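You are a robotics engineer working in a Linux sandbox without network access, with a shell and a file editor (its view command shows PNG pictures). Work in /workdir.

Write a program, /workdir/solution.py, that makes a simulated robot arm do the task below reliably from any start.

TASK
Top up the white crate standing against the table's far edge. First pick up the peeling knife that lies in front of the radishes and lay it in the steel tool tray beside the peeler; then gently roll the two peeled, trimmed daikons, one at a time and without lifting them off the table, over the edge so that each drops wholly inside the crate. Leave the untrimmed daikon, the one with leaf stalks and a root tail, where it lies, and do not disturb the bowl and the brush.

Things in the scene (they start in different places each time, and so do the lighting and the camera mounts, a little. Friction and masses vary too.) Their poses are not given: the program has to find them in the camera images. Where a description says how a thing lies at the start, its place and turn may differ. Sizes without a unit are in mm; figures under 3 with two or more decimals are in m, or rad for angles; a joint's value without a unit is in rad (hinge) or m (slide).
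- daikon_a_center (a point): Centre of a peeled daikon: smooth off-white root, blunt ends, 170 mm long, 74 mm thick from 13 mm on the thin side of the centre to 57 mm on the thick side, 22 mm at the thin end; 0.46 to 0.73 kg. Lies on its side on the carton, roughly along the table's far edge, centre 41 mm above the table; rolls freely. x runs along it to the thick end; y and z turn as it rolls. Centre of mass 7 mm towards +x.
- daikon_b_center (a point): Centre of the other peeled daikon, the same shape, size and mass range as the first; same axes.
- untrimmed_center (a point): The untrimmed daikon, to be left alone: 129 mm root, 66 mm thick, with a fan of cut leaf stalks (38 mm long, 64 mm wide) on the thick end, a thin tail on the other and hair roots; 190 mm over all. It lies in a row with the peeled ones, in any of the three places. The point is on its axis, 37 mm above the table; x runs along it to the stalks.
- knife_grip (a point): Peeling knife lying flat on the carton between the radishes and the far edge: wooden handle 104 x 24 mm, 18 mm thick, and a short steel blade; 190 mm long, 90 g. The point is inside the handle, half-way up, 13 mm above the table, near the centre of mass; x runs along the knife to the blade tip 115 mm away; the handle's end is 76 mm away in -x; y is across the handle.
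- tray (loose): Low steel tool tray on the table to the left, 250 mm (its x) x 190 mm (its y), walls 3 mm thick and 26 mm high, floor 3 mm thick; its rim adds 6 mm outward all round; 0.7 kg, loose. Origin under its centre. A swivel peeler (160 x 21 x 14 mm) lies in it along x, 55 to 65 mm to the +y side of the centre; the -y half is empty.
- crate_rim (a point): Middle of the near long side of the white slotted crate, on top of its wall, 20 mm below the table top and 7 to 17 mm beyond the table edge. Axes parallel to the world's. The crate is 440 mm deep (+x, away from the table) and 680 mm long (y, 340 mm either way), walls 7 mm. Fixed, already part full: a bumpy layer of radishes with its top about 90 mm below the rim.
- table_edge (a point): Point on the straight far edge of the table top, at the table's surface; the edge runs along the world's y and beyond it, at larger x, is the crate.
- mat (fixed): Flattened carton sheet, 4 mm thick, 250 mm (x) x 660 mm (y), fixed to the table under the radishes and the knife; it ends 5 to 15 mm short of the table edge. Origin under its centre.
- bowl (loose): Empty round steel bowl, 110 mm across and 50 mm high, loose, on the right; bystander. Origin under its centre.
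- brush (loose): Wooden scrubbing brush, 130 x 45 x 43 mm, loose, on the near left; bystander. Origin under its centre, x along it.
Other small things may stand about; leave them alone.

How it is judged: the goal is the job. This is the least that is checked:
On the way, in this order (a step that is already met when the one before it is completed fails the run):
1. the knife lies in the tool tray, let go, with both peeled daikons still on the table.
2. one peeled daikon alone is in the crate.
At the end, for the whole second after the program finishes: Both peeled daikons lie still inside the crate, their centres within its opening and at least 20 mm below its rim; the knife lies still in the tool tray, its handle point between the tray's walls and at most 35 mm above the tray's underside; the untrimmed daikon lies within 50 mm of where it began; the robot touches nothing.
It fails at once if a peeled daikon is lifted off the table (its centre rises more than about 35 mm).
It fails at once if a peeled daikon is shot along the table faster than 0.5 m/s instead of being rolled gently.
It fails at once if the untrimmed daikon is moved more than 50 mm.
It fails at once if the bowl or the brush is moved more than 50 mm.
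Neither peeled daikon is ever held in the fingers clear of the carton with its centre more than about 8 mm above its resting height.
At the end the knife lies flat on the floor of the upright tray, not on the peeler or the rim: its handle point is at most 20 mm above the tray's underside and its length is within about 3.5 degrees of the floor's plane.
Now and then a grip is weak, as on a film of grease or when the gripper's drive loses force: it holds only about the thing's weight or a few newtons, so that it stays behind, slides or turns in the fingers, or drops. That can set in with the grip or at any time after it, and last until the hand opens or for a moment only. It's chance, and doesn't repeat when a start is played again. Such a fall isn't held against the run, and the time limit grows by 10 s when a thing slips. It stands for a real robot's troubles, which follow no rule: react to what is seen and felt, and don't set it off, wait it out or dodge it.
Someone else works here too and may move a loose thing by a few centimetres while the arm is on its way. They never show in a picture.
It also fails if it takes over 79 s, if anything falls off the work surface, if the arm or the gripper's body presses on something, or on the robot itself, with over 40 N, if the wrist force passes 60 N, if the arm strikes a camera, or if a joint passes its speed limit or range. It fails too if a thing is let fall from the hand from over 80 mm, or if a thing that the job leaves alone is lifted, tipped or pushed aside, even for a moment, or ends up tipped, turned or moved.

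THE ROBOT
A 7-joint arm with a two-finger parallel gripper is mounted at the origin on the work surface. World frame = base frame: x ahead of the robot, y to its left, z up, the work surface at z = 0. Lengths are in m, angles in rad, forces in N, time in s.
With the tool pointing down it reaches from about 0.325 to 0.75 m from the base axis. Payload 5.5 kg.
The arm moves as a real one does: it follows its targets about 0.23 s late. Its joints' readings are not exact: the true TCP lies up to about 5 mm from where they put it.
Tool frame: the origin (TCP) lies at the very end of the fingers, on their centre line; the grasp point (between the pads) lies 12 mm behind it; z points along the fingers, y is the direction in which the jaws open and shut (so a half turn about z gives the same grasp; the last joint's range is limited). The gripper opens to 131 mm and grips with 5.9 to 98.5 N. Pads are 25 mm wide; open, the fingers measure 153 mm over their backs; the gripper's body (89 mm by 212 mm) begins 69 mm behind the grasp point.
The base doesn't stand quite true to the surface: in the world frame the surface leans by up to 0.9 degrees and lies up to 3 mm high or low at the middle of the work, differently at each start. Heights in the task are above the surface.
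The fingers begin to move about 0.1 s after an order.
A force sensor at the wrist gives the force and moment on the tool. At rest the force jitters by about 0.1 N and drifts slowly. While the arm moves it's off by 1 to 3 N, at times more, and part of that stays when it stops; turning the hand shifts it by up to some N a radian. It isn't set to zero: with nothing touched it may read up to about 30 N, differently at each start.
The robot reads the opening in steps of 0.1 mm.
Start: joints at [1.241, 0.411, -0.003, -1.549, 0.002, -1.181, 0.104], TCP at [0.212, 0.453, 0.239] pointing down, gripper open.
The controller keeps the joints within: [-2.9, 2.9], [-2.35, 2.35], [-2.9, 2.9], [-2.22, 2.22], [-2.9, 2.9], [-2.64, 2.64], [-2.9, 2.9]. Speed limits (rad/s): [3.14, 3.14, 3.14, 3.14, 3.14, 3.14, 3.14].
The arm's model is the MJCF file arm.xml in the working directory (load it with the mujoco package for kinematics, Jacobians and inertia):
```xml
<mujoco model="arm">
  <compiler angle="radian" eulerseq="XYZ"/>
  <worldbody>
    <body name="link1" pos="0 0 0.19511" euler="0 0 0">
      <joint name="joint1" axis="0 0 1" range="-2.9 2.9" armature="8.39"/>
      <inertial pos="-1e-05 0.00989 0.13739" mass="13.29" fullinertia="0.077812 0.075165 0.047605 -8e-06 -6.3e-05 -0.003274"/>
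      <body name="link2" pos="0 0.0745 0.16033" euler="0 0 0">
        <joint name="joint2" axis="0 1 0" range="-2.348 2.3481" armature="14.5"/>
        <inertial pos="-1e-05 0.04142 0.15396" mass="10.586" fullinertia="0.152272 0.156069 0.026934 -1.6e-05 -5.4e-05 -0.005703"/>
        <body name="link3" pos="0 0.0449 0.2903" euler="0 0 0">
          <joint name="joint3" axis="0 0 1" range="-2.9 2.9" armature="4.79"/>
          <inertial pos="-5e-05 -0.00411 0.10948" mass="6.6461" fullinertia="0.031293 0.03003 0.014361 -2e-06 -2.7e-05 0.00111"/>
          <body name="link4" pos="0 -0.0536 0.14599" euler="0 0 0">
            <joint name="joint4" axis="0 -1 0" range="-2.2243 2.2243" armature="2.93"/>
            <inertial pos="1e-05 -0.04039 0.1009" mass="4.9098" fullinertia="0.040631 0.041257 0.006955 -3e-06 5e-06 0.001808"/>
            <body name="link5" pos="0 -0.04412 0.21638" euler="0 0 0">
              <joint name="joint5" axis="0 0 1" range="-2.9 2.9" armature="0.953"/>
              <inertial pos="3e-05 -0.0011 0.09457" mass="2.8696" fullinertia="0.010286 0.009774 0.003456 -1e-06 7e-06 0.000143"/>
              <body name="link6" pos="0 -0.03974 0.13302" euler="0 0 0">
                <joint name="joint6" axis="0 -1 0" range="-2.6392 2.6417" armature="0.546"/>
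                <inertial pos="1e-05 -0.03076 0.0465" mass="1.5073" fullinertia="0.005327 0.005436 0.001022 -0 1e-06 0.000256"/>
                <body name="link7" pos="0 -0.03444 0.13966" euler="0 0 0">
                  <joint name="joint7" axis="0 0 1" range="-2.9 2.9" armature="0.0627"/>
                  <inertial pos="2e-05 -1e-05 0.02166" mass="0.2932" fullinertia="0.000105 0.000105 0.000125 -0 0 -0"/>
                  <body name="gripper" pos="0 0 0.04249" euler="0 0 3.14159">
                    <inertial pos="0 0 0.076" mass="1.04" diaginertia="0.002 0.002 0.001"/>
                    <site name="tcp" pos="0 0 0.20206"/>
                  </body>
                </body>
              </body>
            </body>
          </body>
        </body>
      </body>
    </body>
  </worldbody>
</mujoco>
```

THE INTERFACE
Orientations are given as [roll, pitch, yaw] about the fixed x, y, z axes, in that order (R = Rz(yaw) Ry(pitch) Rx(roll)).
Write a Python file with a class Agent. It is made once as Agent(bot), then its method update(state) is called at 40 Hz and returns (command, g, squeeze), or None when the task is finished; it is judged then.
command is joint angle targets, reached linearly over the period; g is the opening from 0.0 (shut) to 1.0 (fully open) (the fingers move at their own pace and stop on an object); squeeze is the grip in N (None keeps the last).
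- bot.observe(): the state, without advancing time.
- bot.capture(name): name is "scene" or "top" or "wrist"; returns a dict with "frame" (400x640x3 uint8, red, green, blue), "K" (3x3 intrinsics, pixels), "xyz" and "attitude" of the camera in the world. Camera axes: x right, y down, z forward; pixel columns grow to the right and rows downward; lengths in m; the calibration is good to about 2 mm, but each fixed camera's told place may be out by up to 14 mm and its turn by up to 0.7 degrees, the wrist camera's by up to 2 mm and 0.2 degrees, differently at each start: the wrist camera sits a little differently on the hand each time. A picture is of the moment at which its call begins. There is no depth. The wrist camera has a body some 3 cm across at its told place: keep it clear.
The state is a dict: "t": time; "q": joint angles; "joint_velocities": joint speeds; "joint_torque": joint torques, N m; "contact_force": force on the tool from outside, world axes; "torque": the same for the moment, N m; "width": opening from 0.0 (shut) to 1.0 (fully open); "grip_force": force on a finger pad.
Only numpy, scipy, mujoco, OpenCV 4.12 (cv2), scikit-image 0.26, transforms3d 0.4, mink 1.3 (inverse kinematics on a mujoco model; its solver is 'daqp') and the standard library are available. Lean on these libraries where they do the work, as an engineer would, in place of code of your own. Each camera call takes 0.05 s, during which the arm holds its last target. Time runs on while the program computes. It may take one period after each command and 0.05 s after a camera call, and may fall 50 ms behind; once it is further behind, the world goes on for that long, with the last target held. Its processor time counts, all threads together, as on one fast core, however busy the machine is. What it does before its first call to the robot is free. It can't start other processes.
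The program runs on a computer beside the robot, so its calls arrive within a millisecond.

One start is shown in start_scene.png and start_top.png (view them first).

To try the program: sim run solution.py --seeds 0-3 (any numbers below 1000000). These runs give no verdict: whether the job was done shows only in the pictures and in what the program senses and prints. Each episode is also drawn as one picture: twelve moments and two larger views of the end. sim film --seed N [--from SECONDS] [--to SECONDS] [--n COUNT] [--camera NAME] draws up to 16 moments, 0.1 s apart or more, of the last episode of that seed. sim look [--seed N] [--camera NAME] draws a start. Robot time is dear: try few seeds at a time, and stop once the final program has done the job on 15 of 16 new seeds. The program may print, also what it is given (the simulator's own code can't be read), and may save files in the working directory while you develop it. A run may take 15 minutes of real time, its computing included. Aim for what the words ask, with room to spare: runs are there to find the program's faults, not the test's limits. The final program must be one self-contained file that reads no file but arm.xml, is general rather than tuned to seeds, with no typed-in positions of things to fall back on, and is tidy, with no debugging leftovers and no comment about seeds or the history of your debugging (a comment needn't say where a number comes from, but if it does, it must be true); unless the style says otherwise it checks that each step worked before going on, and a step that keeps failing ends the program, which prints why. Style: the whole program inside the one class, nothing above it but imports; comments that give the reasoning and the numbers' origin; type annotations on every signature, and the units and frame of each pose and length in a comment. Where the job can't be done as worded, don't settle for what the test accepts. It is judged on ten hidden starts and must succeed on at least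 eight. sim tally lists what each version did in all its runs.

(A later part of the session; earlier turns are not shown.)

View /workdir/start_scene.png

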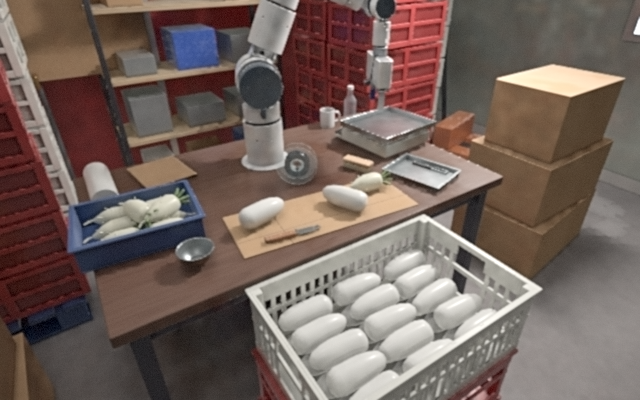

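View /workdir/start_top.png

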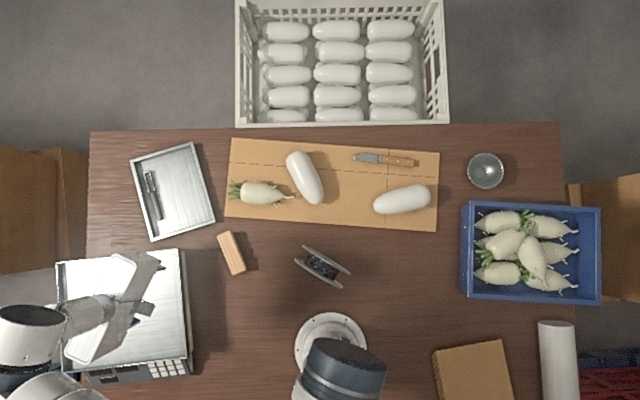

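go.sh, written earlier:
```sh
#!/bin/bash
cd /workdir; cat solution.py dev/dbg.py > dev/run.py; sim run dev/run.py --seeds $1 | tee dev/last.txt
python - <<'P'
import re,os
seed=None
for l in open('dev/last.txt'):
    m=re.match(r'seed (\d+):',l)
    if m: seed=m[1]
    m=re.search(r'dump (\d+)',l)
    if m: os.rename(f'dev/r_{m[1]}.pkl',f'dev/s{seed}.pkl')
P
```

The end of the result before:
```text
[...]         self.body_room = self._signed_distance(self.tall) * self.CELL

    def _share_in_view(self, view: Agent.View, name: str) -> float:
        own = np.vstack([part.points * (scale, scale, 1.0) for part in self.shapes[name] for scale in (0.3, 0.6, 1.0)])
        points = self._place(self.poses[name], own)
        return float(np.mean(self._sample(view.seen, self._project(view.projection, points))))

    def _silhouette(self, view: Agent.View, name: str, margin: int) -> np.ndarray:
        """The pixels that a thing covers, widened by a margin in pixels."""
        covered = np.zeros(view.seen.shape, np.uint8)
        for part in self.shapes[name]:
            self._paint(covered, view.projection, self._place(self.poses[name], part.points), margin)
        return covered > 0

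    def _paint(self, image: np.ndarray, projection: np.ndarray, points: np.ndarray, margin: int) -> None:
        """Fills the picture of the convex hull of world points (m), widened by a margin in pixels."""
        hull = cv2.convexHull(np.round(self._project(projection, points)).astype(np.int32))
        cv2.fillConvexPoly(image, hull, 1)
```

```bash
cd /workdir && wc -l solution.py && sed -n 1,420p solution.py
```

```bash
cd /workdir && sed -n 421,830p solution.py
```

```bash
cd /workdir && sed -n 831,1300p solution.py
```

```bash
cd /workdir && cat dev/dbg.py dev/go.sh dev/goi.sh dev/inject.py dev/ed.py dev/aud.py; sim tally
```

```text
1272 solution.py
from __future__ import annotations

from collections.abc import Callable, Generator
from dataclasses import dataclass
from typing import Any

import cv2
import mink
import mujoco
import numpy as np
from scipy import ndimage
from scipy.optimize import least_squares
from scipy.spatial.transform import Rotation
from skimage.graph import MCP_Geometric


class Agent:
    """Lays the knife in the tray, then rolls the two peeled daikons into the crate.

    Things are found by fitting their known shapes to wrist pictures, and are looked at
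    again from close by before they are touched. A daikon can only roll square to its
    axis, so one that points the wrong way is first turned, and shifted as little as need
    be, while it rests on the carton; it is then rolled by a stroke of the fingers.

    Lengths are in m, angles in rad, forces in N and times in s throughout.
      pose:   (x, y, yaw) of a thing lying on the table, world frame.
      hand:   (x, y, z, yaw) of the TCP, world frame, fingers down; yaw is the heading of
              the tool's x axis, which points to the wrist camera's side.
      height: distance above the table top, which itself leans a little in the world frame.
      discs:  rows of (x, y, radius) in a thing's own frame, covering its footprint.

    The job is written as generators that yield once per control period.
    """

    class Failure(Exception):
        """A step cannot be done; the message says why."""

    @dataclass
    class View:
        """A wrist picture, sorted by colour."""

        projection: np.ndarray  # 3 x 4, world point (m) to pixel
        seen: np.ndarray  # pixels that show the table rather than the hand or the crate
        masks: dict[str, np.ndarray]  # pixels of each colour class
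        features: dict[str, np.ndarray]  # for each class, an image that falls across its outline
        brightness: np.ndarray

    @dataclass
    class Part:
        """A convex piece of a thing, all of one colour class."""

        colour: str
        points: np.ndarray  # n x 3 (m): x, y in the thing's frame, and height

    PERIOD = 0.025
    MAX_OPENING = 0.131
    JOINT_SPEED = 2.7  # rad/s, under the 3.14 limit

    # Heights and sizes (m) from the task's description.
    CARTON_TOP = 0.004
    TRAY_FLOOR = 0.003
    RADIUS = 0.037
    AXIS_HEIGHT = 0.041
    HALF_LENGTH = 0.085
    HANDLE_WIDTH = 0.024
    CRATE_HALF_LENGTH = 0.340
    HALF_PAD = 0.0125
    FINGER_THICKNESS = 0.011

    # Profiles as (place along the axis, radius) in m: the described sizes, with the
    # stations between them read off close wrist pictures.
    PEELED_PROFILE = ((-0.085, 0.011), (-0.076, 0.022), (-0.049, 0.0325), (-0.013, 0.037),
                      (0.057, 0.037), (0.077, 0.030), (0.085, 0.012))
    ROOT_PROFILE = ((-0.0645, 0.005), (-0.040, 0.019), (-0.015, 0.029), (0.005, 0.033),
                    (0.045, 0.033), (0.058, 0.027), (0.0645, 0.016))
    STALK_PROFILE = ((0.066, 0.016), (0.100, 0.031))
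    # The untrimmed daikon seen from above, with its stalks, hair roots and a tail bent
    # either way, as (place along the axis, half width) in m.
    UNTRIMMED_ENVELOPE = ((-0.093, 0.011), (-0.068, 0.009), (-0.050, 0.026), (-0.020, 0.035),
                          (0.050, 0.034), (0.066, 0.025), (0.103, 0.034))

    # From this hand pose the wrist camera's 90 degree view spans the table's whole far
    # side, including the crate's near rim.
    SURVEY = (0.47, 0.06, 0.42, 0.0)
    HOVER = 0.11  # fingertip height that passes 30 mm over a daikon
    CARRY = 0.14  # at this one a knife that has swung blade down still clears the tray's wall

    # Overhead map: rows run along world x, columns along world y (m).
    MAP_ORIGIN = (0.20, -0.66)
    MAP_SHAPE = (300, 720)
    CELL = 0.002

    # Planning lattice. One turn step moves a daikon's end about as far as one shift step.
    SHIFT_STEP = 0.006
    TURN_STEP = np.radians(5.0)

    # Holds the 0.9 N knife many times over, yet lets it swivel flat if it lands end first.
    KNIFE_SQUEEZE = 20.0
    # Light enough that the pads slip rather than press a daikon hard into the carton, yet
    # several times the 2 N that sliding one takes.
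    DAIKON_SQUEEZE = 11.0

    # The stroke, in the daikon's frame (m): both fingers meet the cylindrical part, one on
    # each side of the centre of mass.
    STROKE_ALONG = 0.015
    STROKE_OPENING = 0.040
    STROKE_GAP = 0.009  # left between fingers and daikon on the way down
    STROKE_SPEED = 0.12  # m/s; stepping off the carton raises this to about 0.25 m/s

    def __init__(self, bot: Any) -> None:
        self.bot = bot
        self.model = mujoco.MjModel.from_xml_path("arm.xml")
        self.data = mujoco.MjData(self.model)
        self.ik = mink.Configuration(self.model)
        self.ik_limits = [mink.ConfigurationLimit(self.model)]
        self.tcp_task = mink.FrameTask("tcp", "site", position_cost=1.0, orientation_cost=0.5)
        # The spare degree of freedom is used to keep the elbow upright.
        self.elbow_task = mink.PostureTask(self.model, cost=[0, 0, 0.02, 0, 0, 0, 0])
        self.elbow_task.set_target(np.zeros(7))

        blade = np.vstack([self._box(0.028, 0.095, -0.011, 0.014, 0.012, 0.014),
                           self._box(0.095, 0.115, 0.001, 0.014, 0.012, 0.014)])
        self.shapes = {
            "carton": [self.Part("carton", self._box(-0.125, 0.125, -0.33, 0.33, 0.003, 0.004))],
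            # Only the tray's rim: its walls mirror the table.
            "tray": [self.Part("tray", self._box(-0.131, 0.131, -0.101, 0.101, 0.024, 0.026))],
            "knife": [self.Part("handle", self._box(-0.076, 0.028, -0.011, 0.011, 0.006, 0.021)),
                      self.Part("steel", blade)],
            "untrimmed": [self.Part("pale", self._lathe(self.ROOT_PROFILE, 0.037)),
                          self.Part("green", self._lathe(self.STALK_PROFILE, 0.037))],
            "first daikon": [self.Part("pale", self._lathe(self.PEELED_PROFILE, self.AXIS_HEIGHT))],
        }
        self.shapes["second daikon"] = self.shapes["first daikon"]
        self.knife_discs = np.array([(x, 0.0, 0.013) for x in np.linspace(-0.065, 0.104, 15)])
        self.daikon_discs = np.array(
            [(-0.066, 0, 0.022), (-0.047, 0, 0.032), (0.068, 0.018, 0.015), (0.068, -0.018, 0.015),
             (0.063, 0, 0.022)] + [(x, 0, self.RADIUS) for x in np.linspace(-0.022, 0.048, 5)])

        # What is known of the scene; all of it comes from the cameras and from touch.
        self.poses: dict[str, np.ndarray] = {}
        self.plane = np.zeros(3)  # table top: world z at x = 0.5 m, y = 0; dz/dx; dz/dy
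        self.touch_offset = 0.0  # felt minus seen world z of the table top (m)
        self.carton_chroma: np.ndarray | None = None
        self.edge_x: float | None = None  # world x of the table's far edge (m)
        self.crate_y: float | None = None  # world y of the crate's middle (m)
        self.stowed = False  # whether the knife has been seen lying in the tray
        self.delivered = 0  # daikons seen to have arrived in the crate
        self.keep_off: float | None = None  # world y of one that lies close under the edge (m)
        self.crate_pictures: list[np.ndarray] = []
        self.clutter = np.zeros(self.MAP_SHAPE, bool)  # things that have no model
        self.tall = np.zeros(self.MAP_SHAPE, bool)  # those the gripper's body could hit
        self.body_room = np.ones(self.MAP_SHAPE)  # distance to the tall ones (m)
        self.cells = np.moveaxis(np.indices(self.MAP_SHAPE), 0, -1) * self.CELL + self.MAP_ORIGIN  # world x, y
        self.knife_yaw = 0.0  # its world yaw when it last left the hand
        self.held: np.ndarray | None = None  # pose of the carried knife in the hand's (x, y, yaw) frame

        self.state = bot.observe()
        self.command = np.array(self.state["q"])
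        self.ik.update(self.command)
        self.hand = self._measured_hand()  # the commanded hand pose
        self.opening = self.MAX_OPENING
        self.squeeze = self.KNIFE_SQUEEZE
        self.job = self._job()

    def update(self, state: dict[str, Any]) -> tuple[np.ndarray, float, float] | None:
        self.state = state
        try:
            next(self.job)
        except StopIteration:
            return None
        return self.command, self.opening / self.MAX_OPENING, self.squeeze

    # ------------------------------------------------------------------ the job

    def _job(self) -> Generator[None, None, None]:
        try:
            yield from self._survey()
            yield from self._stow_knife()
            yield from self._survey()
            self.crate_pictures = self._crate_pictures()
            for _ in range(4):
                if self._daikons():
                    yield from self._deliver(min(self._daikons(), key=self._difficulty))
                    yield from self._confirm_delivery()
            if self._daikons():
                raise self.Failure("a peeled daikon is still on the table")
            yield from self._wait(1.5)  # for rocking in the crate that is too slight to see
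            self._say("done")
        except self.Failure as reason:
            self._say(f"giving up: {reason}")
            yield from self._rise()
            yield from self._settle()

    def _say(self, text: str) -> None:
        print(f"{self.state['t']:5.1f} s  {text}")

    def _daikons(self) -> list[str]:
        """Names of the peeled daikons that are on the table."""
        return [name for name in self.poses if name.endswith("daikon")]

    def _survey(self, leaving: int = 0) -> Generator[None, None, None]:
        """Finds everything afresh from high above; some daikons may just have left the table."""
        yield from self._rise()
        self.opening = 0.0  # shut fingers hide the least
        # Further tries are from a little aside, which shifts glare and what the hand hides.
        for aside in (0.0, -0.05, 0.05):
            yield from self._move(np.add(self.SURVEY, (0.0, aside, 0.0, 0.0)))
            yield from self._settle()
            missing = self._find_all()
            if not missing and len(self._daikons()) < 2 - self.delivered - leaving:
                missing = ["peeled daikons"]
            if not missing:
                return
        raise self.Failure(f"cannot find the {' or the '.join(missing)}")

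    def _stow_knife(self) -> Generator[None, None, None]:
        """Picks the knife up, from wherever it lies, until it is seen flat in the tray."""
        for _ in range(5):
            if "knife" not in self.poses:
                yield from self._search_knife()
            if (yield from self._pick_knife()):
                yield from self._place_knife()
            if self._knife_in_tray():
                self._say("the knife lies in the tray")
                self.stowed = True
                del self.poses["knife"]  # from now on it counts as part of the tray
                return
        raise self.Failure("the knife is not in the tray after five tries")

    def _search_knife(self) -> Generator[None, None, None]:
        """Looks for a lost knife, first below the hand and then all over the table."""
        yield from self._rise(0.26)
        yield from self._settle()
        self._look("tray")
        self._find_knife(self._capture())
        if "knife" not in self.poses:
            yield from self._survey()
        if "knife" not in self.poses:
            raise self.Failure("cannot find the knife")

    def _pick_knife(self) -> Generator[None, None, bool]:
        """Grips the handle and lifts it; tells whether the knife came along."""
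        grip = yield from self._hover("knife", self._knife_grip)
        if grip is None:
            self._say("the knife is not where it was")
            del self.poses["knife"]
            return False
        if self._knife_in_tray():  # it has fallen just where it belongs
            return False
        self._require_finger_room("knife", grip)
        # Feeling for the surface lets the pads reach well down the 18 mm handle, and
        # corrects the camera's idea of the table's height for the rest of the job.
        raised = self._inside("carton", grip[:2], 0.125, 0.33) or self._inside("tray", grip[:2], 0.125, 0.095)
        expected = self._z(grip[:2], self.CARTON_TOP if raised else 0.0)
        felt = yield from self._touch_down(grip, expected)
        if felt is None or felt > expected + 0.008:
            self._say("the fingers did not find the surface beside the knife")
            yield from self._rise()
            return False
        if self._inside("carton", grip[:2], 0.10, 0.30):  # both fingers are sure to be on it
            self.touch_offset += felt - expected
        yield from self._back_off(felt)
        opening, free_force = self.opening, self._force()
        yield from self._close(self.KNIFE_SQUEEZE)
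        if not self._holds_knife():
            self._say("the fingers missed the handle")
            yield from self._release(opening)
            return False
        # The pads have centred and aligned the knife; only its place along them is as it was seen.
        pose = self.poses["knife"]
        self.held = np.array([self._to_local(grip, pose[:2])[0], 0.0, np.pi * np.round((pose[2] - grip[2]) / np.pi)])
        drawn = yield from self._draw_knife_clear(free_force)
        self.poses["knife"] = self._in_hand(self.held)
        if drawn:
            yield from self._rise(self.CARRY)
            yield from self._settle(0.004)
        else:
            yield from self._release(opening)
        if not (drawn and self._holds_knife()):
            self._say("the knife slipped out of the grip")
            self.held = None
        return self.held is not None

    def _holds_knife(self) -> bool:
        # The handle measures 24 mm across, or 18 mm if it has turned on its side.
        return 0.015 < self._width() < 0.031

    def _draw_knife_clear(self, free_force: np.ndarray) -> Generator[None, None, bool]:
        """Slides the gripped knife out from under any radish that lifting it would catch.

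        Tells whether it is free to be lifted.
        """
        pose = self.poses["knife"]
        room = self._room(only=["untrimmed"] + self._daikons())
        if self._clearance(room, pose, self.knife_discs) > 0.006:
            return True
        self._say("drawing the knife out from beside a radish")
        path = self._plan_draw(room, self._to_local(pose, self.hand[:2])[0])
        if path is None:
            yield from self._release(self.HANDLE_WIDTH + 0.010)
            raise self.Failure("the knife is boxed in by the radishes")
        drawn = yield from self._slide(path, free_force, self._slip_watch("knife", self.held))
        yield from self._settle()
        return drawn

    def _place_knife(self) -> Generator[None, None, None]:
        """Carries the knife to the tray, lays it down and looks where it has ended up."""
        def lost() -> bool:
            return not self._holds_knife()

        place = None
        if (yield from self._move(self._carry_waypoint(), lost)):
            place = yield from self._hover("tray", self._knife_place, self.CARRY, lost)
        if lost():
            self._say("the knife slipped out on the way")
            self.knife_yaw, self.held = self._in_hand(self.held)[2], None
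            del self.poses["knife"]
            return
        if place is None:
            raise self.Failure("the tray is not where it was")
        yield from self._touch_down(place, self._z(place[:2], self.TRAY_FLOOR + 0.003), lost)
        self._aim(self._measured_hand() + (0.0, 0.0, 0.001, 0.0))
        self.poses["knife"], self.held = self._in_hand(self.held), None
        self.knife_yaw = self.poses["knife"][2]
        yield from self._release(self.HANDLE_WIDTH + 0.022, 0.17)  # high enough to see the whole knife
        yield from self._settle()
        if not self._look("knife"):
            del self.poses["knife"]

    def _knife_in_tray(self) -> bool:
        """Whether the whole knife is inside the walls and off the peeler, hence lying flat."""
        if "knife" not in self.poses:
            return False
        corners = self._to_world(self.poses["knife"], self._box(-0.076, 0.115, -0.012, 0.012, 0, 0)[:, :2])
        x, y = self._to_local(self.poses["tray"], corners).T
        # The walls stand at 122 and 92 mm, and a knife that touches one may be measured 3 mm
        # into it. The peeler comes no nearer than y = 44 mm.
        return bool(np.abs(x).max() < 0.125 and y.min() > -0.095 and y.max() < 0.044)

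    def _deliver(self, name: str) -> Generator[None, None, None]:
        """Turns and strokes one daikon, as often as it takes, until it has left the table."""
        turns, strokes, doubted = 0, 0, False
        while turns < 4 and strokes < 8:
            if self._can_roll(name):
                start = yield from self._hover(name, lambda: self._stroke_start(name))
                if start is None:
                    break
                if self._can_roll(name):  # the close look has the last word
                    strokes += 1
                    yield from self._stroke(start)
                    if (yield from self._watch(name)):
                        self._say(f"a daikon rolled over the edge after {turns} turn(s) and {strokes} stroke(s)")
                        return
                    continue
            grip = yield from self._hover(name, lambda: self._daikon_grip(name))
            if grip is None:
                break
            if self._can_roll(name) and not doubted:
                doubted = True  # once only, lest two views of a borderline lane send the hand to and fro
                continue
            turns += 1
            yield from self._turn(name, grip)
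        else:
            raise self.Failure(f"a daikon is still on the table after {turns} turn(s) and {strokes} stroke(s)")
        self._say("the daikon is not where it was")

    def _confirm_delivery(self) -> Generator[None, None, None]:
        """If a daikon has left the table, checks that it has come to rest in the crate."""
        yield from self._survey(leaving=1)
        if len(self._daikons()) + self.delivered == 2:
            return
        pictures = self._crate_pictures()
        for _ in range(8):
            yield from self._wait(0.5)
            before, pictures = pictures, self._crate_pictures()
            if len(self._crate_change(before, pictures)) < 50:  # cells: 2 cm^2
                break
        arrived = self._crate_change(self.crate_pictures, pictures)
        # A daikon covers 110 cm^2, but white on white only part of that shows as a change.
        if len(arrived) < 250:
            raise self.Failure("a daikon has left the table but is not seen in the crate")
        self.crate_pictures = pictures
        self.delivered += 1
        x, y = np.median(arrived, axis=0)
        self._say(f"it lies in the crate near x = {x:.2f} m, y = {y:.2f} m")
        # Close to the near wall it could hold the next one up above the rim.
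        self.keep_off = y if x < self.edge_x + 0.17 else None

    def _turn(self, name: str, grip: np.ndarray) -> Generator[None, None, None]:
        """Grips a daikon and steers it, resting on the carton, to the head of a clear lane."""
        self._require_finger_room(name, grip)
        pose, opening = self.poses[name], self.opening
        path, _ = self._plan_turn(name, grip, opening)
        if path is None and self.keep_off is not None:
            self.keep_off = None  # only a precaution, so it gives way
            path, _ = self._plan_turn(name, grip, opening)
        if path is None:
            raise self.Failure("there is no clear way to the crate for a daikon")
        # The pads' middle, 12 mm above the fingertips, goes to the height of the axis.
        if (yield from self._lower(grip, self._z(grip[:2], self.AXIS_HEIGHT - 0.012))):
            free_force = self._force()
            yield from self._close(self.DAIKON_SQUEEZE)
            if abs(self._width() - 2 * self.RADIUS) < 0.008:
                held = np.array([*self._to_local(grip, pose[:2]), pose[2] - grip[2]])
                yield from self._slide(path, free_force, self._slip_watch(name, held))
                yield from self._settle(0.003)
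                self.poses[name] = self._in_hand(held)
            else:
                self._say("the fingers missed the daikon")
        # Letting go where the arm really is keeps it from springing sideways.
        self._aim(self._measured_hand())
        yield from self._release(opening)

    def _slip_watch(self, name: str, held: np.ndarray) -> Callable[[], bool]:
        """A test for a thing slipping or snagging while it is slid; held is its pose in the hand."""
        width, force, next_look = self._width(), self._force(), self.state["t"] + 0.6

        def slipped() -> bool:
            nonlocal next_look
            # Turning in the fingers prises them apart; sliding along them shows only in a picture.
```

```text
            trouble = (abs(self._width() - width) > 0.004 or self.state["grip_force"] < 0.4 * self.squeeze
                       or np.linalg.norm((self._force() - force)[:2]) > 16.0)
            if not trouble and self.state["t"] > next_look:
                next_look = self.state["t"] + 0.6
                expected = self._in_hand(held)
                seen, _ = self._fit(self._capture(), name, expected)
                trouble = np.linalg.norm(seen[:2] - expected[:2]) > 0.010
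            if trouble:
                self._say(f"the {name} slipped or snagged in the fingers")
            return bool(trouble)

        return slipped

    def _stroke(self, start: np.ndarray) -> Generator[None, None, None]:
        """Rolls a daikon, from a hand (x, y, yaw) behind it, by moving as its skin does in rolling.

        A level push makes it skid, because the fingers' friction holds back its rising
        rear side. So the fingers rise as they advance until their tips reach the height of
        the axis, and the tips then follow a cycloid up the daikon's back. They rise 15 %
        faster than its skin, so that whatever friction there is drives the roll.
        """
        tip_height = self.CARTON_TOP + 0.006
        if not (yield from self._lower(start, self._z(start[:2], tip_height))):
            return
        straight = self.AXIS_HEIGHT - tip_height
        climb = np.linspace(0.0, straight + 0.85 * self.RADIUS, 40)  # along the finger, then round the skin
        angle = np.maximum(climb - straight, 0.0) / self.RADIUS
        rolled = climb / 1.15
        xy = self._to_world(start, np.c_[rolled + self.RADIUS * (1.0 - np.cos(angle)), np.zeros_like(angle)])
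        z = self._z(xy, tip_height + np.minimum(climb, straight) + self.RADIUS * np.sin(angle))
        force = self._force()
        yield from self._send(self._timed(np.c_[xy, z, np.full(len(z), start[2])], rolled / self.STROKE_SPEED),
                              lambda: bool(np.linalg.norm(self._force() - force) > 15.0))

    def _watch(self, name: str) -> Generator[None, None, bool]:
        """Watches a stroked daikon until it stops (False) or is gone from the table (True)."""
        start = self.poses[name]
        direction = self._roll_direction(start)
        lane = direction * (self.edge_x - start[0]) / direction[0]
        middle = start[:2] + lane / 2.0
        yield from self._rise()
        # From 0.19 m up the camera has the whole lane in view; if the daikon stays close,
        # the hand need not go there.
        for vantage in (self.hand, np.array([*(middle - 0.02 * direction), self._z(middle, 0.19), self.hand[3]])):
            yield from self._move(vantage)
            for _ in range(16):
                before = self.poses[name]
                pose = self._locate(self._capture(), name, np.array([*middle, before[2]]),
                                    np.abs(lane) / 2.0 + (0.02, 0.04), 0.6)
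                if pose is None:
                    break
                self.poses[name] = pose
                # A daikon that has stopped still rocks by a few millimetres.
                if np.linalg.norm(pose[:2] - before[:2]) < 0.003:
                    return False
                yield from self._wait(0.25)
        return pose is None

    # ------------------------------------------------------------------ planning

    def _knife_grip(self) -> tuple[np.ndarray, float]:
        """Hand (x, y, yaw) and opening for the knife: near its centre of mass, room allowing."""
        pose = self.poses["knife"]
        along, opening = self._best_grip("knife", np.arange(-0.060, 0.021, 0.005), 0.0, self.HANDLE_WIDTH)
        xy = self._to_world(pose, (along, 0.0))
        # With the camera on the handle's side, the handle stays in view while it is carried.
        return np.array([*xy, self._reachable_yaw(xy, pose[2], prefer=self._wrap(pose[2] + np.pi))]), opening

    def _carry_waypoint(self) -> np.ndarray:
        """Hand pose at the carton's left end, reached without carrying the knife over the radishes."""
        end_y = self._to_world(self.poses["carton"], (0.1, 0.33))[1]
        if self.hand[1] > end_y - 0.03:
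            return self.hand
        ends = np.array([(x, end_y) for x in np.arange(0.45, self.edge_x - 0.07, 0.01)])
        shifts = np.linspace(0.0, 1.0, 20)[:, None, None] * (ends - self.hand[:2])
        poses = self._in_hand(self.held) + np.pad(shifts, ((0, 0), (0, 0), (0, 1)))
        room = self._clearance(self._room(only=["untrimmed"] + self._daikons()), poses, self.knife_discs)
        # Beyond 60 mm more room is no gain; among equals, the way farthest from the table's edge.
        end = ends[np.argmax(np.minimum(room, 0.06).mean(axis=0) - 0.01 * ends[:, 0])]
        return np.array([*end, self._z(end, self.CARRY), self.hand[3]])

    def _knife_place(self) -> tuple[np.ndarray, float]:
        """Hand (x, y, yaw) that puts the held knife along the tray's empty half; the fingers stay shut."""
        # The knife's middle lies 19.5 mm from its grip point. At y = -35 mm the opened fingers
        # keep about 25 mm from the wall and 45 mm from the peeler.
        tray = self.poses["tray"]
        middle = self.held[0] + 0.0195 * np.cos(self.held[2])
        return np.array([*self._to_world(tray, (-middle, -0.035)), tray[2]]), 0.0

    def _plan_draw(self, room: np.ndarray, along: float) -> np.ndarray | None:
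        """Path of poses that takes the knife, gripped at a place along it, 15 mm clear of the radishes."""
        lattice = self._lattice(self.poses["knife"], turns=0)
        discs = np.vstack([self.knife_discs, self._finger_discs(along, self.HANDLE_WIDTH)])
        clear = (self._clearance(room, lattice, self.knife_discs) > 0.015) & (lattice[..., 0] < self.edge_x - 0.03)
        return self._route(lattice, self._clearance(room, lattice, discs), np.where(clear, 0.0, np.inf))[0]

    def _daikon_grip(self, name: str) -> tuple[np.ndarray, float]:
        """Hand (x, y, yaw) and opening for turning a daikon by its cylindrical part."""
        pose = self.poses[name]
        along, opening = self._best_grip(name, np.arange(-0.015, 0.051, 0.005), 0.035, 2 * self.RADIUS)
        xy = self._to_world(pose, (along, 0.0))
        # Of the two yaws, the one within a quarter turn of +x leaves the last joint room to
        # turn either way and is the nearer to the stroke's yaw.
        return np.array([*xy, self._reachable_yaw(xy, pose[2], prefer=0.0)]), opening

    def _best_grip(self, name: str, places: np.ndarray, ideal: float, size: float) -> tuple[float, float]:
        """Place along a thing, and opening, that leave most room on both sides of each finger."""
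        room, options = self._room(without=name), []
        for along in places:
            for gap in (0.005, 0.008, 0.011, 0.014):
                outside = float(self._clearance(room, self.poses[name], self._finger_discs(along, size + 2 * gap)))
                merit = min(outside, gap) + 0.1 * min(outside, 0.02) - 0.05 * abs(along - ideal)
                options.append((merit, float(along), size + 2 * gap))
        return max(options)[1:]

    def _require_finger_room(self, name: str, grip: np.ndarray) -> None:
        """Refuses a hand (x, y, yaw) at which the opened fingers would come down on a neighbour."""
        # The outlines are generous by a few millimetres, so a slight overlap still passes.
        if self._clearance(self._room(without=name), grip, self._finger_discs(0.0, self.opening)) < -0.004:
            raise self.Failure(f"there is no room for the fingers beside the {name}")

    def _stroke_start(self, name: str) -> tuple[np.ndarray, float]:
        """Hand (x, y, yaw) and opening with the two fingers side by side behind a daikon."""
        pose = self.poses[name]
        direction = self._roll_direction(pose)
        behind = self.RADIUS + self.STROKE_GAP + self.HALF_PAD
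        xy = self._to_world(pose, (self.STROKE_ALONG, 0.0)) - behind * direction
        return np.array([*xy, np.arctan2(direction[1], direction[0])]), self.STROKE_OPENING

    def _reachable_yaw(self, xy: np.ndarray, axis: float, prefer: float) -> float:
        """The hand yaw along an axis that is nearest the preferred one within the last joint's range."""
        # With the fingers down the last joint stands at about the bearing less the yaw.
        yaws = self._wrap(axis) + np.pi * np.arange(-1, 2)
        yaws = yaws[np.abs(yaws - np.arctan2(xy[1], xy[0])) < 2.5]
        return float(yaws[np.argmin(np.abs(yaws - prefer))])

    def _roll_direction(self, poses: np.ndarray) -> np.ndarray:
        """Unit vectors (world x, y) square to daikons' axes, towards the crate's side."""
        yaw = poses[..., 2]
        return np.stack([np.sin(yaw), -np.cos(yaw)], -1) * np.where(np.sin(yaw) < 0, -1.0, 1.0)[..., None]

    def _landing(self, poses: np.ndarray) -> np.ndarray:
        """World y (m) at which daikons rolled from these poses come down, 60 mm past the edge."""
        direction = self._roll_direction(poses)
        slope = direction[..., 1] / np.maximum(direction[..., 0], 0.1)
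        return poses[..., 1] + slope * (self.edge_x + 0.06 - poses[..., 0])

    def _lane_shortfall(self, room: np.ndarray, poses: np.ndarray) -> np.ndarray:
        """How poor it is to roll from each pose (n x 3): 0 is all that is wished, 1 just passes."""
        direction = self._roll_direction(poses)
        run = (self.edge_x - poses[:, 0]) / np.maximum(direction[:, 0], 0.1)
        lane = np.repeat(poses[None], 9, axis=0)
        lane[..., :2] += np.minimum(np.arange(9)[:, None] * 0.022, run)[..., None] * direction
        hands = np.c_[self._to_world(poses, (self.STROKE_ALONG, 0.0))
                      - (self.RADIUS + self.STROKE_GAP + self.HALF_PAD) * direction,
                      np.arctan2(direction[:, 1], direction[:, 0])]
        fingers = self._clearance(room, hands, self._finger_discs(0.0, self.STROKE_OPENING))
        landing = self._landing(poses)
        to_crate_end = self.CRATE_HALF_LENGTH - self.HALF_LENGTH - np.abs(landing - self.crate_y)
        # Each entry is (value, wished, passable).
        criteria = [(self._clearance(room, lane, self.daikon_discs).min(axis=0), 0.026, 0.012),
                    (fingers, 0.016, 0.006),
                    (self._body_clearance(hands, 0.0), 0.020, 0.005),
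                    (to_crate_end, 0.070, 0.040),
                    (-np.abs(hands[:, 2]), -np.radians(6.0), -np.radians(17.0))]
        if self.keep_off is not None:
            criteria.append((np.abs(landing - self.keep_off), 0.180, 0.140))
        return np.max([np.maximum((wished - value) / (wished - passable), 0.0)
                       for value, wished, passable in criteria], axis=0)

    def _can_roll(self, name: str) -> bool:
        pose = self.poses[name]
        # Off the carton or near the edge there is little way left to stray, and a turn is
        # the greater risk, so more is let pass.
        committed = not self._inside("carton", pose[:2], 0.125, 0.33) or pose[0] > self.edge_x - 0.05
        return bool(self._lane_shortfall(self._room(without=name), pose[None])[0] <= (2.0 if committed else 1.0))

    def _plan_turn(self, name: str, grip: np.ndarray, opening: float) -> tuple[np.ndarray | None, float]:
        """Path of poses that takes a gripped daikon to a good lane, and its cost."""
        pose, room = self.poses[name], self._room(without=name)
        along = self._to_local(pose, grip[:2])[0]
        lattice = self._lattice(pose, turns=21)
        discs = np.vstack([self.daikon_discs, self._finger_discs(along, opening)])
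        clearance = np.minimum(self._clearance(room, lattice, discs), self._body_clearance(lattice, along))
        # Its weight must stay well on the table and, if it starts on the carton, on that.
        supported = lattice[..., 0] < max(self.edge_x - 0.06, pose[0] + 0.001)
        if self._inside("carton", pose[:2], 0.125, 0.33):
            inset = np.minimum(np.array([0.125, 0.33]) - np.abs(self._to_local(self.poses["carton"], pose[:2])),
                               (0.035, 0.060)) - 0.002
            supported &= self._inside("carton", lattice[..., :2], 0.125 - inset[0], 0.33 - inset[1])
        last_joint = np.arctan2(lattice[..., 1], lattice[..., 0]) - (grip[2] + lattice[..., 2] - pose[2])
        allowed = supported & (np.abs(last_joint) < 2.7)
        goals = allowed & (self._roll_direction(lattice)[..., 0] > np.cos(np.radians(15.0)))
        shortfall = np.full(goals.shape, np.inf)
        shortfall[goals] = self._lane_shortfall(room, lattice[goals])
        # Goals stay short of the passing mark, to allow for the error of the turn itself.
        goal_cost = np.where(shortfall < 0.8, 0.15 * shortfall, np.inf)
        return self._route(lattice, np.where(allowed, clearance, np.nan), goal_cost)

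    def _difficulty(self, name: str) -> float:
        """Ranks the daikons: taking the easier first makes room for the other."""
        if len(self._daikons()) == 1 or self._can_roll(name):
            return 0.0
        return self._plan_turn(name, *self._daikon_grip(name))[1]

    def _lattice(self, pose: np.ndarray, turns: int) -> np.ndarray:
        """Grid of poses centred on a pose, reaching 0.15 m in x, 0.17 m in y and some turn steps."""
        steps = np.mgrid[-25:26, -28:29, -turns:turns + 1]
        return pose + np.moveaxis(steps, 0, -1) * (self.SHIFT_STEP, self.SHIFT_STEP, self.TURN_STEP)

    def _route(self, lattice: np.ndarray, clearance: np.ndarray,
               goal_cost: np.ndarray) -> tuple[np.ndarray | None, float]:
        """Cheapest path of poses from the lattice's centre, and its cost in m of free travel.

        Things may start almost touching, so closeness is priced rather than forbidden: the
        path then leaves a neighbour the quickest way and never goes nearer than it began.
        A clearance of NaN bars a pose.
        """
        centre = tuple(size // 2 for size in clearance.shape)
        price = 1.0 + (np.maximum(0.022 - clearance, 0.0) / 0.005) ** 2
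        price[~(clearance >= min(clearance[centre] - 0.003, 0.004))] = np.inf
        price[centre] = 1.0
        graph = MCP_Geometric(price)
        total = graph.find_costs([centre])[0] * self.SHIFT_STEP + goal_cost
        goal = np.unravel_index(np.argmin(total), total.shape)
        if not np.isfinite(total[goal]):
            return None, np.inf
        path = lattice[tuple(np.transpose(graph.traceback(goal)))]
        # Smoothing takes out the lattice's staircase; the padding keeps both ends in place.
        padded = np.pad(path, ((4, 4), (0, 0)), mode="edge")
        return ndimage.gaussian_filter1d(padded, 1.0, axis=0, mode="nearest"), float(total[goal])

    def _finger_discs(self, along: float, opening: float) -> np.ndarray:
        """Discs of two fingers that straddle a frame's x axis at some place along it."""
        radius = self.FINGER_THICKNESS / 2.0
        return np.array([(along + x, side * (opening / 2.0 + radius), radius)
                         for x in (-0.008, 0.0, 0.008) for side in (-1, 1)])

    def _body_clearance(self, poses: np.ndarray, along: float) -> np.ndarray:
        """Room (m) between tall things and the 89 x 212 mm body, which lies across these poses."""
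        discs = np.array([(along, y, 0.050) for y in (-0.062, 0.0, 0.062)])
        return self._clearance(self.body_room, poses, discs)

    def _room(self, without: str = "", only: list[str] | None = None) -> np.ndarray:
        """Map of the signed distance (m) to the nearest obstacle on the table."""
        envelope = np.array(self.UNTRIMMED_ENVELOPE)
        profile = np.array(self.PEELED_PROFILE)
        outlines = {"untrimmed": [np.vstack([envelope, envelope[::-1] * (1, -1)])],
                    "knife": [self._box(-0.076, 0.115, -0.013, 0.015, 0, 0)[:4, :2]],
                    # The four walls with their rim, and the strip in which the peeler lies.
                    "tray": [self._box(*bounds, 0, 0)[:4, :2] for bounds in (
                        (-0.131, 0.131, 0.092, 0.101), (-0.131, 0.131, -0.101, -0.092),
                        (0.122, 0.131, -0.101, 0.101), (-0.131, -0.122, -0.101, 0.101),
                        (-0.100, 0.100, 0.044, 0.076))]}
        outlines |= {name: [np.vstack([profile, profile[::-1] * (1, -1)])] for name in self._daikons()}
        solid = np.zeros(self.MAP_SHAPE, np.uint8) if only else self.clutter.astype(np.uint8)
        for name in only or [name for name in outlines if name in self.poses and name != without]:
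            for outline in outlines[name]:
                cells = (self._to_world(self.poses[name], outline) - self.MAP_ORIGIN) / self.CELL
                cv2.fillPoly(solid, [np.round(cells[:, ::-1]).astype(np.int32)], 1)
        return self._signed_distance(solid > 0) * self.CELL

    def _clearance(self, room: np.ndarray, poses: np.ndarray, discs: np.ndarray) -> np.ndarray:
        """Least distance (m) from discs to any obstacle, for each of an array of poses."""
        x, y = ((poses[..., i] - self.MAP_ORIGIN[i]) / self.CELL + 0.5 for i in range(2))
        cos, sin = np.cos(poses[..., 2]) / self.CELL, np.sin(poses[..., 2]) / self.CELL
        least = np.full(poses.shape[:-1], np.inf)
        for along, across, radius in discs:
            cell = ((x + along * cos - across * sin).astype(int), (y + along * sin + across * cos).astype(int))
            least = np.minimum(least, room.flat[np.ravel_multi_index(cell, room.shape, mode="clip")] - radius)
        return least

    # ------------------------------------------------------------------ seeing

    def _capture(self) -> Agent.View:
        """Takes a wrist picture and sorts its pixels by colour."""
        state = self.bot.observe()
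        shot = self.bot.capture("wrist")
        projection = self._projection(shot)
        # Logarithms of colour ratios do not change with exposure or shade; the added 12
        # grey levels keep the noise of dark pixels from passing for colour.
        image = cv2.GaussianBlur(shot["frame"].astype(np.float32), (0, 0), 0.7)
        log = np.log(image + 12.0)
        red, yellow, brightness = log[..., 0] - log[..., 1], log[..., 1] - log[..., 2], image[..., 1]
        if self.carton_chroma is None:
            # The carton is the largest bright brown thing. Its colour takes up the tint of the light.
            brown = (red > 0.08) & (yellow > 0.15) & (brightness > np.median(brightness))
            self.carton_chroma = np.array([np.median(red[brown]), np.median(yellow[brown])])
        red, yellow = red - self.carton_chroma[0], yellow - self.carton_chroma[1]
        # Measured from the carton's (red, yellow), the handle is at (+0.09, 0) and the table
        # at (+0.07, -0.08). How far off grey things are depends on how brown the carton is,
        # so for them greyness runs from 0 at the carton's colour to 1 at neutral.
        grey = -(red + yellow) / self.carton_chroma.sum()
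        masks = {"carton": (yellow > -0.04) & (red > -0.08),
                 "handle": (red > 0.04) & (yellow > -0.045),
                 "pale": red < -0.45 * self.carton_chroma[0],
                 "steel": grey > 0.76,
                 "tray": grey > 0.83,  # stricter, because its shine greys the table around it
                 "green": (red < -0.15) & (yellow > -0.07),
                 "blue": yellow < -0.4}
        # Glare and light thrown back by the carton shift those limits, so outlines are taken
        # from where the picture changes fastest. Its brightness is sharper than its colour.
        features = {"carton": 0.2 * log[..., 1], "handle": red + yellow, "steel": -red - yellow,
                    "tray": 0.4 * log[..., 1] - red - yellow,
                    "pale": 0.2 * log[..., 1] - red, "green": -red}

        hidden = np.zeros(red.shape, np.uint8)
        tcp, rotation = self._forward(state["q"])
        inner = state["width"] * self.MAX_OPENING / 2.0
        # The fingers, and the body from where it begins 81 mm behind the TCP; tool frame.
        for box in (self._box(-0.015, 0.015, inner, inner + 0.012, -0.081, 0.0),
                    self._box(-0.015, 0.015, -inner - 0.012, -inner, -0.081, 0.0),
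                    self._box(-0.200, 0.026, -0.200, 0.200, -0.082, -0.081)):
            self._paint(hidden, projection, tcp + box @ rotation.T, 4)
        if self.edge_x is not None:
            # The white of the crate would merge with a daikon, so all beyond the edge is left out.
            table = np.zeros(self.MAP_SHAPE, np.uint8)
            table[:int((self.edge_x - self.MAP_ORIGIN[0]) / self.CELL) - 1] = 1
            hidden |= 1 - cv2.warpPerspective(table, self._homography(projection, 0.0), red.shape[::-1],
                                              flags=cv2.INTER_NEAREST)
        view = self.View(projection, hidden == 0, masks, features, brightness)
        if "tray" in self.poses:
            # The tray's shine washes the handle out, but there it is the only brown thing.
            masks["handle"] |= self._silhouette(view, "tray", 1) & (grey < 0.47)
        return view

    def _find_all(self) -> list[str]:
        """Searches one picture for everything; returns what should be there and is not."""
        view = self._capture()
        if "carton" not in self.poses:
            carton = self._locate(view, "carton")
            if carton is None:
                return ["carton"]
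            self.poses["carton"] = carton
        if self.crate_y is None:
            if not self._find_crate(view):
                return ["crate"]
            view = self._capture()  # now with all beyond the table's edge masked out
        for name in ("tray", "untrimmed", "first daikon", "second daikon"):
            self.poses.pop(name, None)
            pose = self._locate(view, name)
            if pose is not None:
                self.poses[name] = pose
                # What has been explained cannot be found again as another radish.
                view.masks["pale"] &= ~self._silhouette(view, name, 1)
        if not self.stowed:
            self._find_knife(view)
        self._map_clutter(view)
        return [name for name in ("tray", "untrimmed") if name not in self.poses]

    def _find_knife(self, view: Agent.View) -> None:
        """Searches a whole picture for the knife; forgets its pose if it is not there."""
        self.poses.pop("knife", None)
        for name in self._daikons():  # a peeled daikon is as grey as the blade
            view.masks["steel"] &= ~self._silhouette(view, name, 1)
        pose = self._locate(view, "knife")
        if pose is not None and "tray" in self.poses and self._inside("tray", pose[:2], 0.125, 0.095):
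            # Steel on steel, the blade does not show which way the knife points.
            pose = self._locate(view, "knife", np.array([*pose[:2], self.knife_yaw]), (0.07, 0.07), np.pi / 2)
        if pose is not None:
            self.poses["knife"] = pose

    def _look(self, target: str) -> bool:
        """Updates the things in view, which someone may have moved; tells whether the target is seen."""
        view, found = self._capture(), False
        for name, pose in list(self.poses.items()):
            if name == "carton" or (name == "knife" and self.held is not None):
                continue
            if name == target or self._share_in_view(view, name) > 0.5:
                seen = self._locate(view, name, pose, (0.07, 0.07), 0.8)
                if seen is not None:
                    self.poses[name] = seen
                    found |= name == target
        self._map_clutter(view)
        return found

    def _locate(self, view: Agent.View, name: str, near: np.ndarray | None = None,
                reach: tuple[float, float] = (0.0, 0.0), swing: float = np.pi) -> np.ndarray | None:
        """Pose of a thing, anywhere or within a reach (world x, y) and a swing of yaw of a pose.

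        Each part's footprint, with a band round it that must be of another colour, is
        matched against an overhead view at every yaw; the best match is then refined.
        """
        parts, cell = self.shapes[name], 2 * self.CELL
        size = max(np.linalg.norm(part.points[:, :2], axis=1).max() for part in parts)
        half = int(size / cell) + 4
        low, high = np.zeros(2, int), np.array(self.MAP_SHAPE) // 2
        if near is not None:
            low = np.clip((near[:2] - reach - self.MAP_ORIGIN) / cell, 0, high - 1).astype(int)
            high = np.clip((near[:2] + reach - self.MAP_ORIGIN) / cell + 1, low + 1, high).astype(int)
        layers = []
        for part in parts:
            # Hidden pixels count neither for nor against.
            votes = np.where(view.masks[part.colour], 1.0, -1.0) * view.seen
            layer = np.pad(self._overhead(view, votes, part.points[:, 2].mean())[::2, ::2], half)
            layers.append(layer[low[0]:high[0] + 2 * half, low[1]:high[1] + 2 * half])
        # The carton and the tray look the same after half a turn.
        swing = min(swing, np.pi / 2) if name in ("carton", "tray") else swing
        barred = ~self._home_ground(name, self.cells[::2, ::2][low[0]:high[0], low[1]:high[1]])
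        best, guess = -np.inf, None
        for yaw in (0.0 if near is None else near[2]) + np.arange(-swing, swing, 0.012 / size):
            score = -1.0 * barred
            for part, layer in zip(parts, layers):
                inside = np.zeros((2 * half + 1, 2 * half + 1), np.uint8)
                corners = self._to_world(np.array([0.0, 0.0, yaw]), part.points[:, :2]) / cell + half
                cv2.fillConvexPoly(inside, cv2.convexHull(np.round(corners[:, ::-1]).astype(np.int32)), 1)
                band = cv2.dilate(inside, np.ones((7, 7), np.uint8)) - inside
                template = (inside / inside.sum() - band / band.sum()) / (2 * len(parts))
                score = score + cv2.matchTemplate(layer, template.astype(np.float32), cv2.TM_CCORR)
            if score.max() > best:
```

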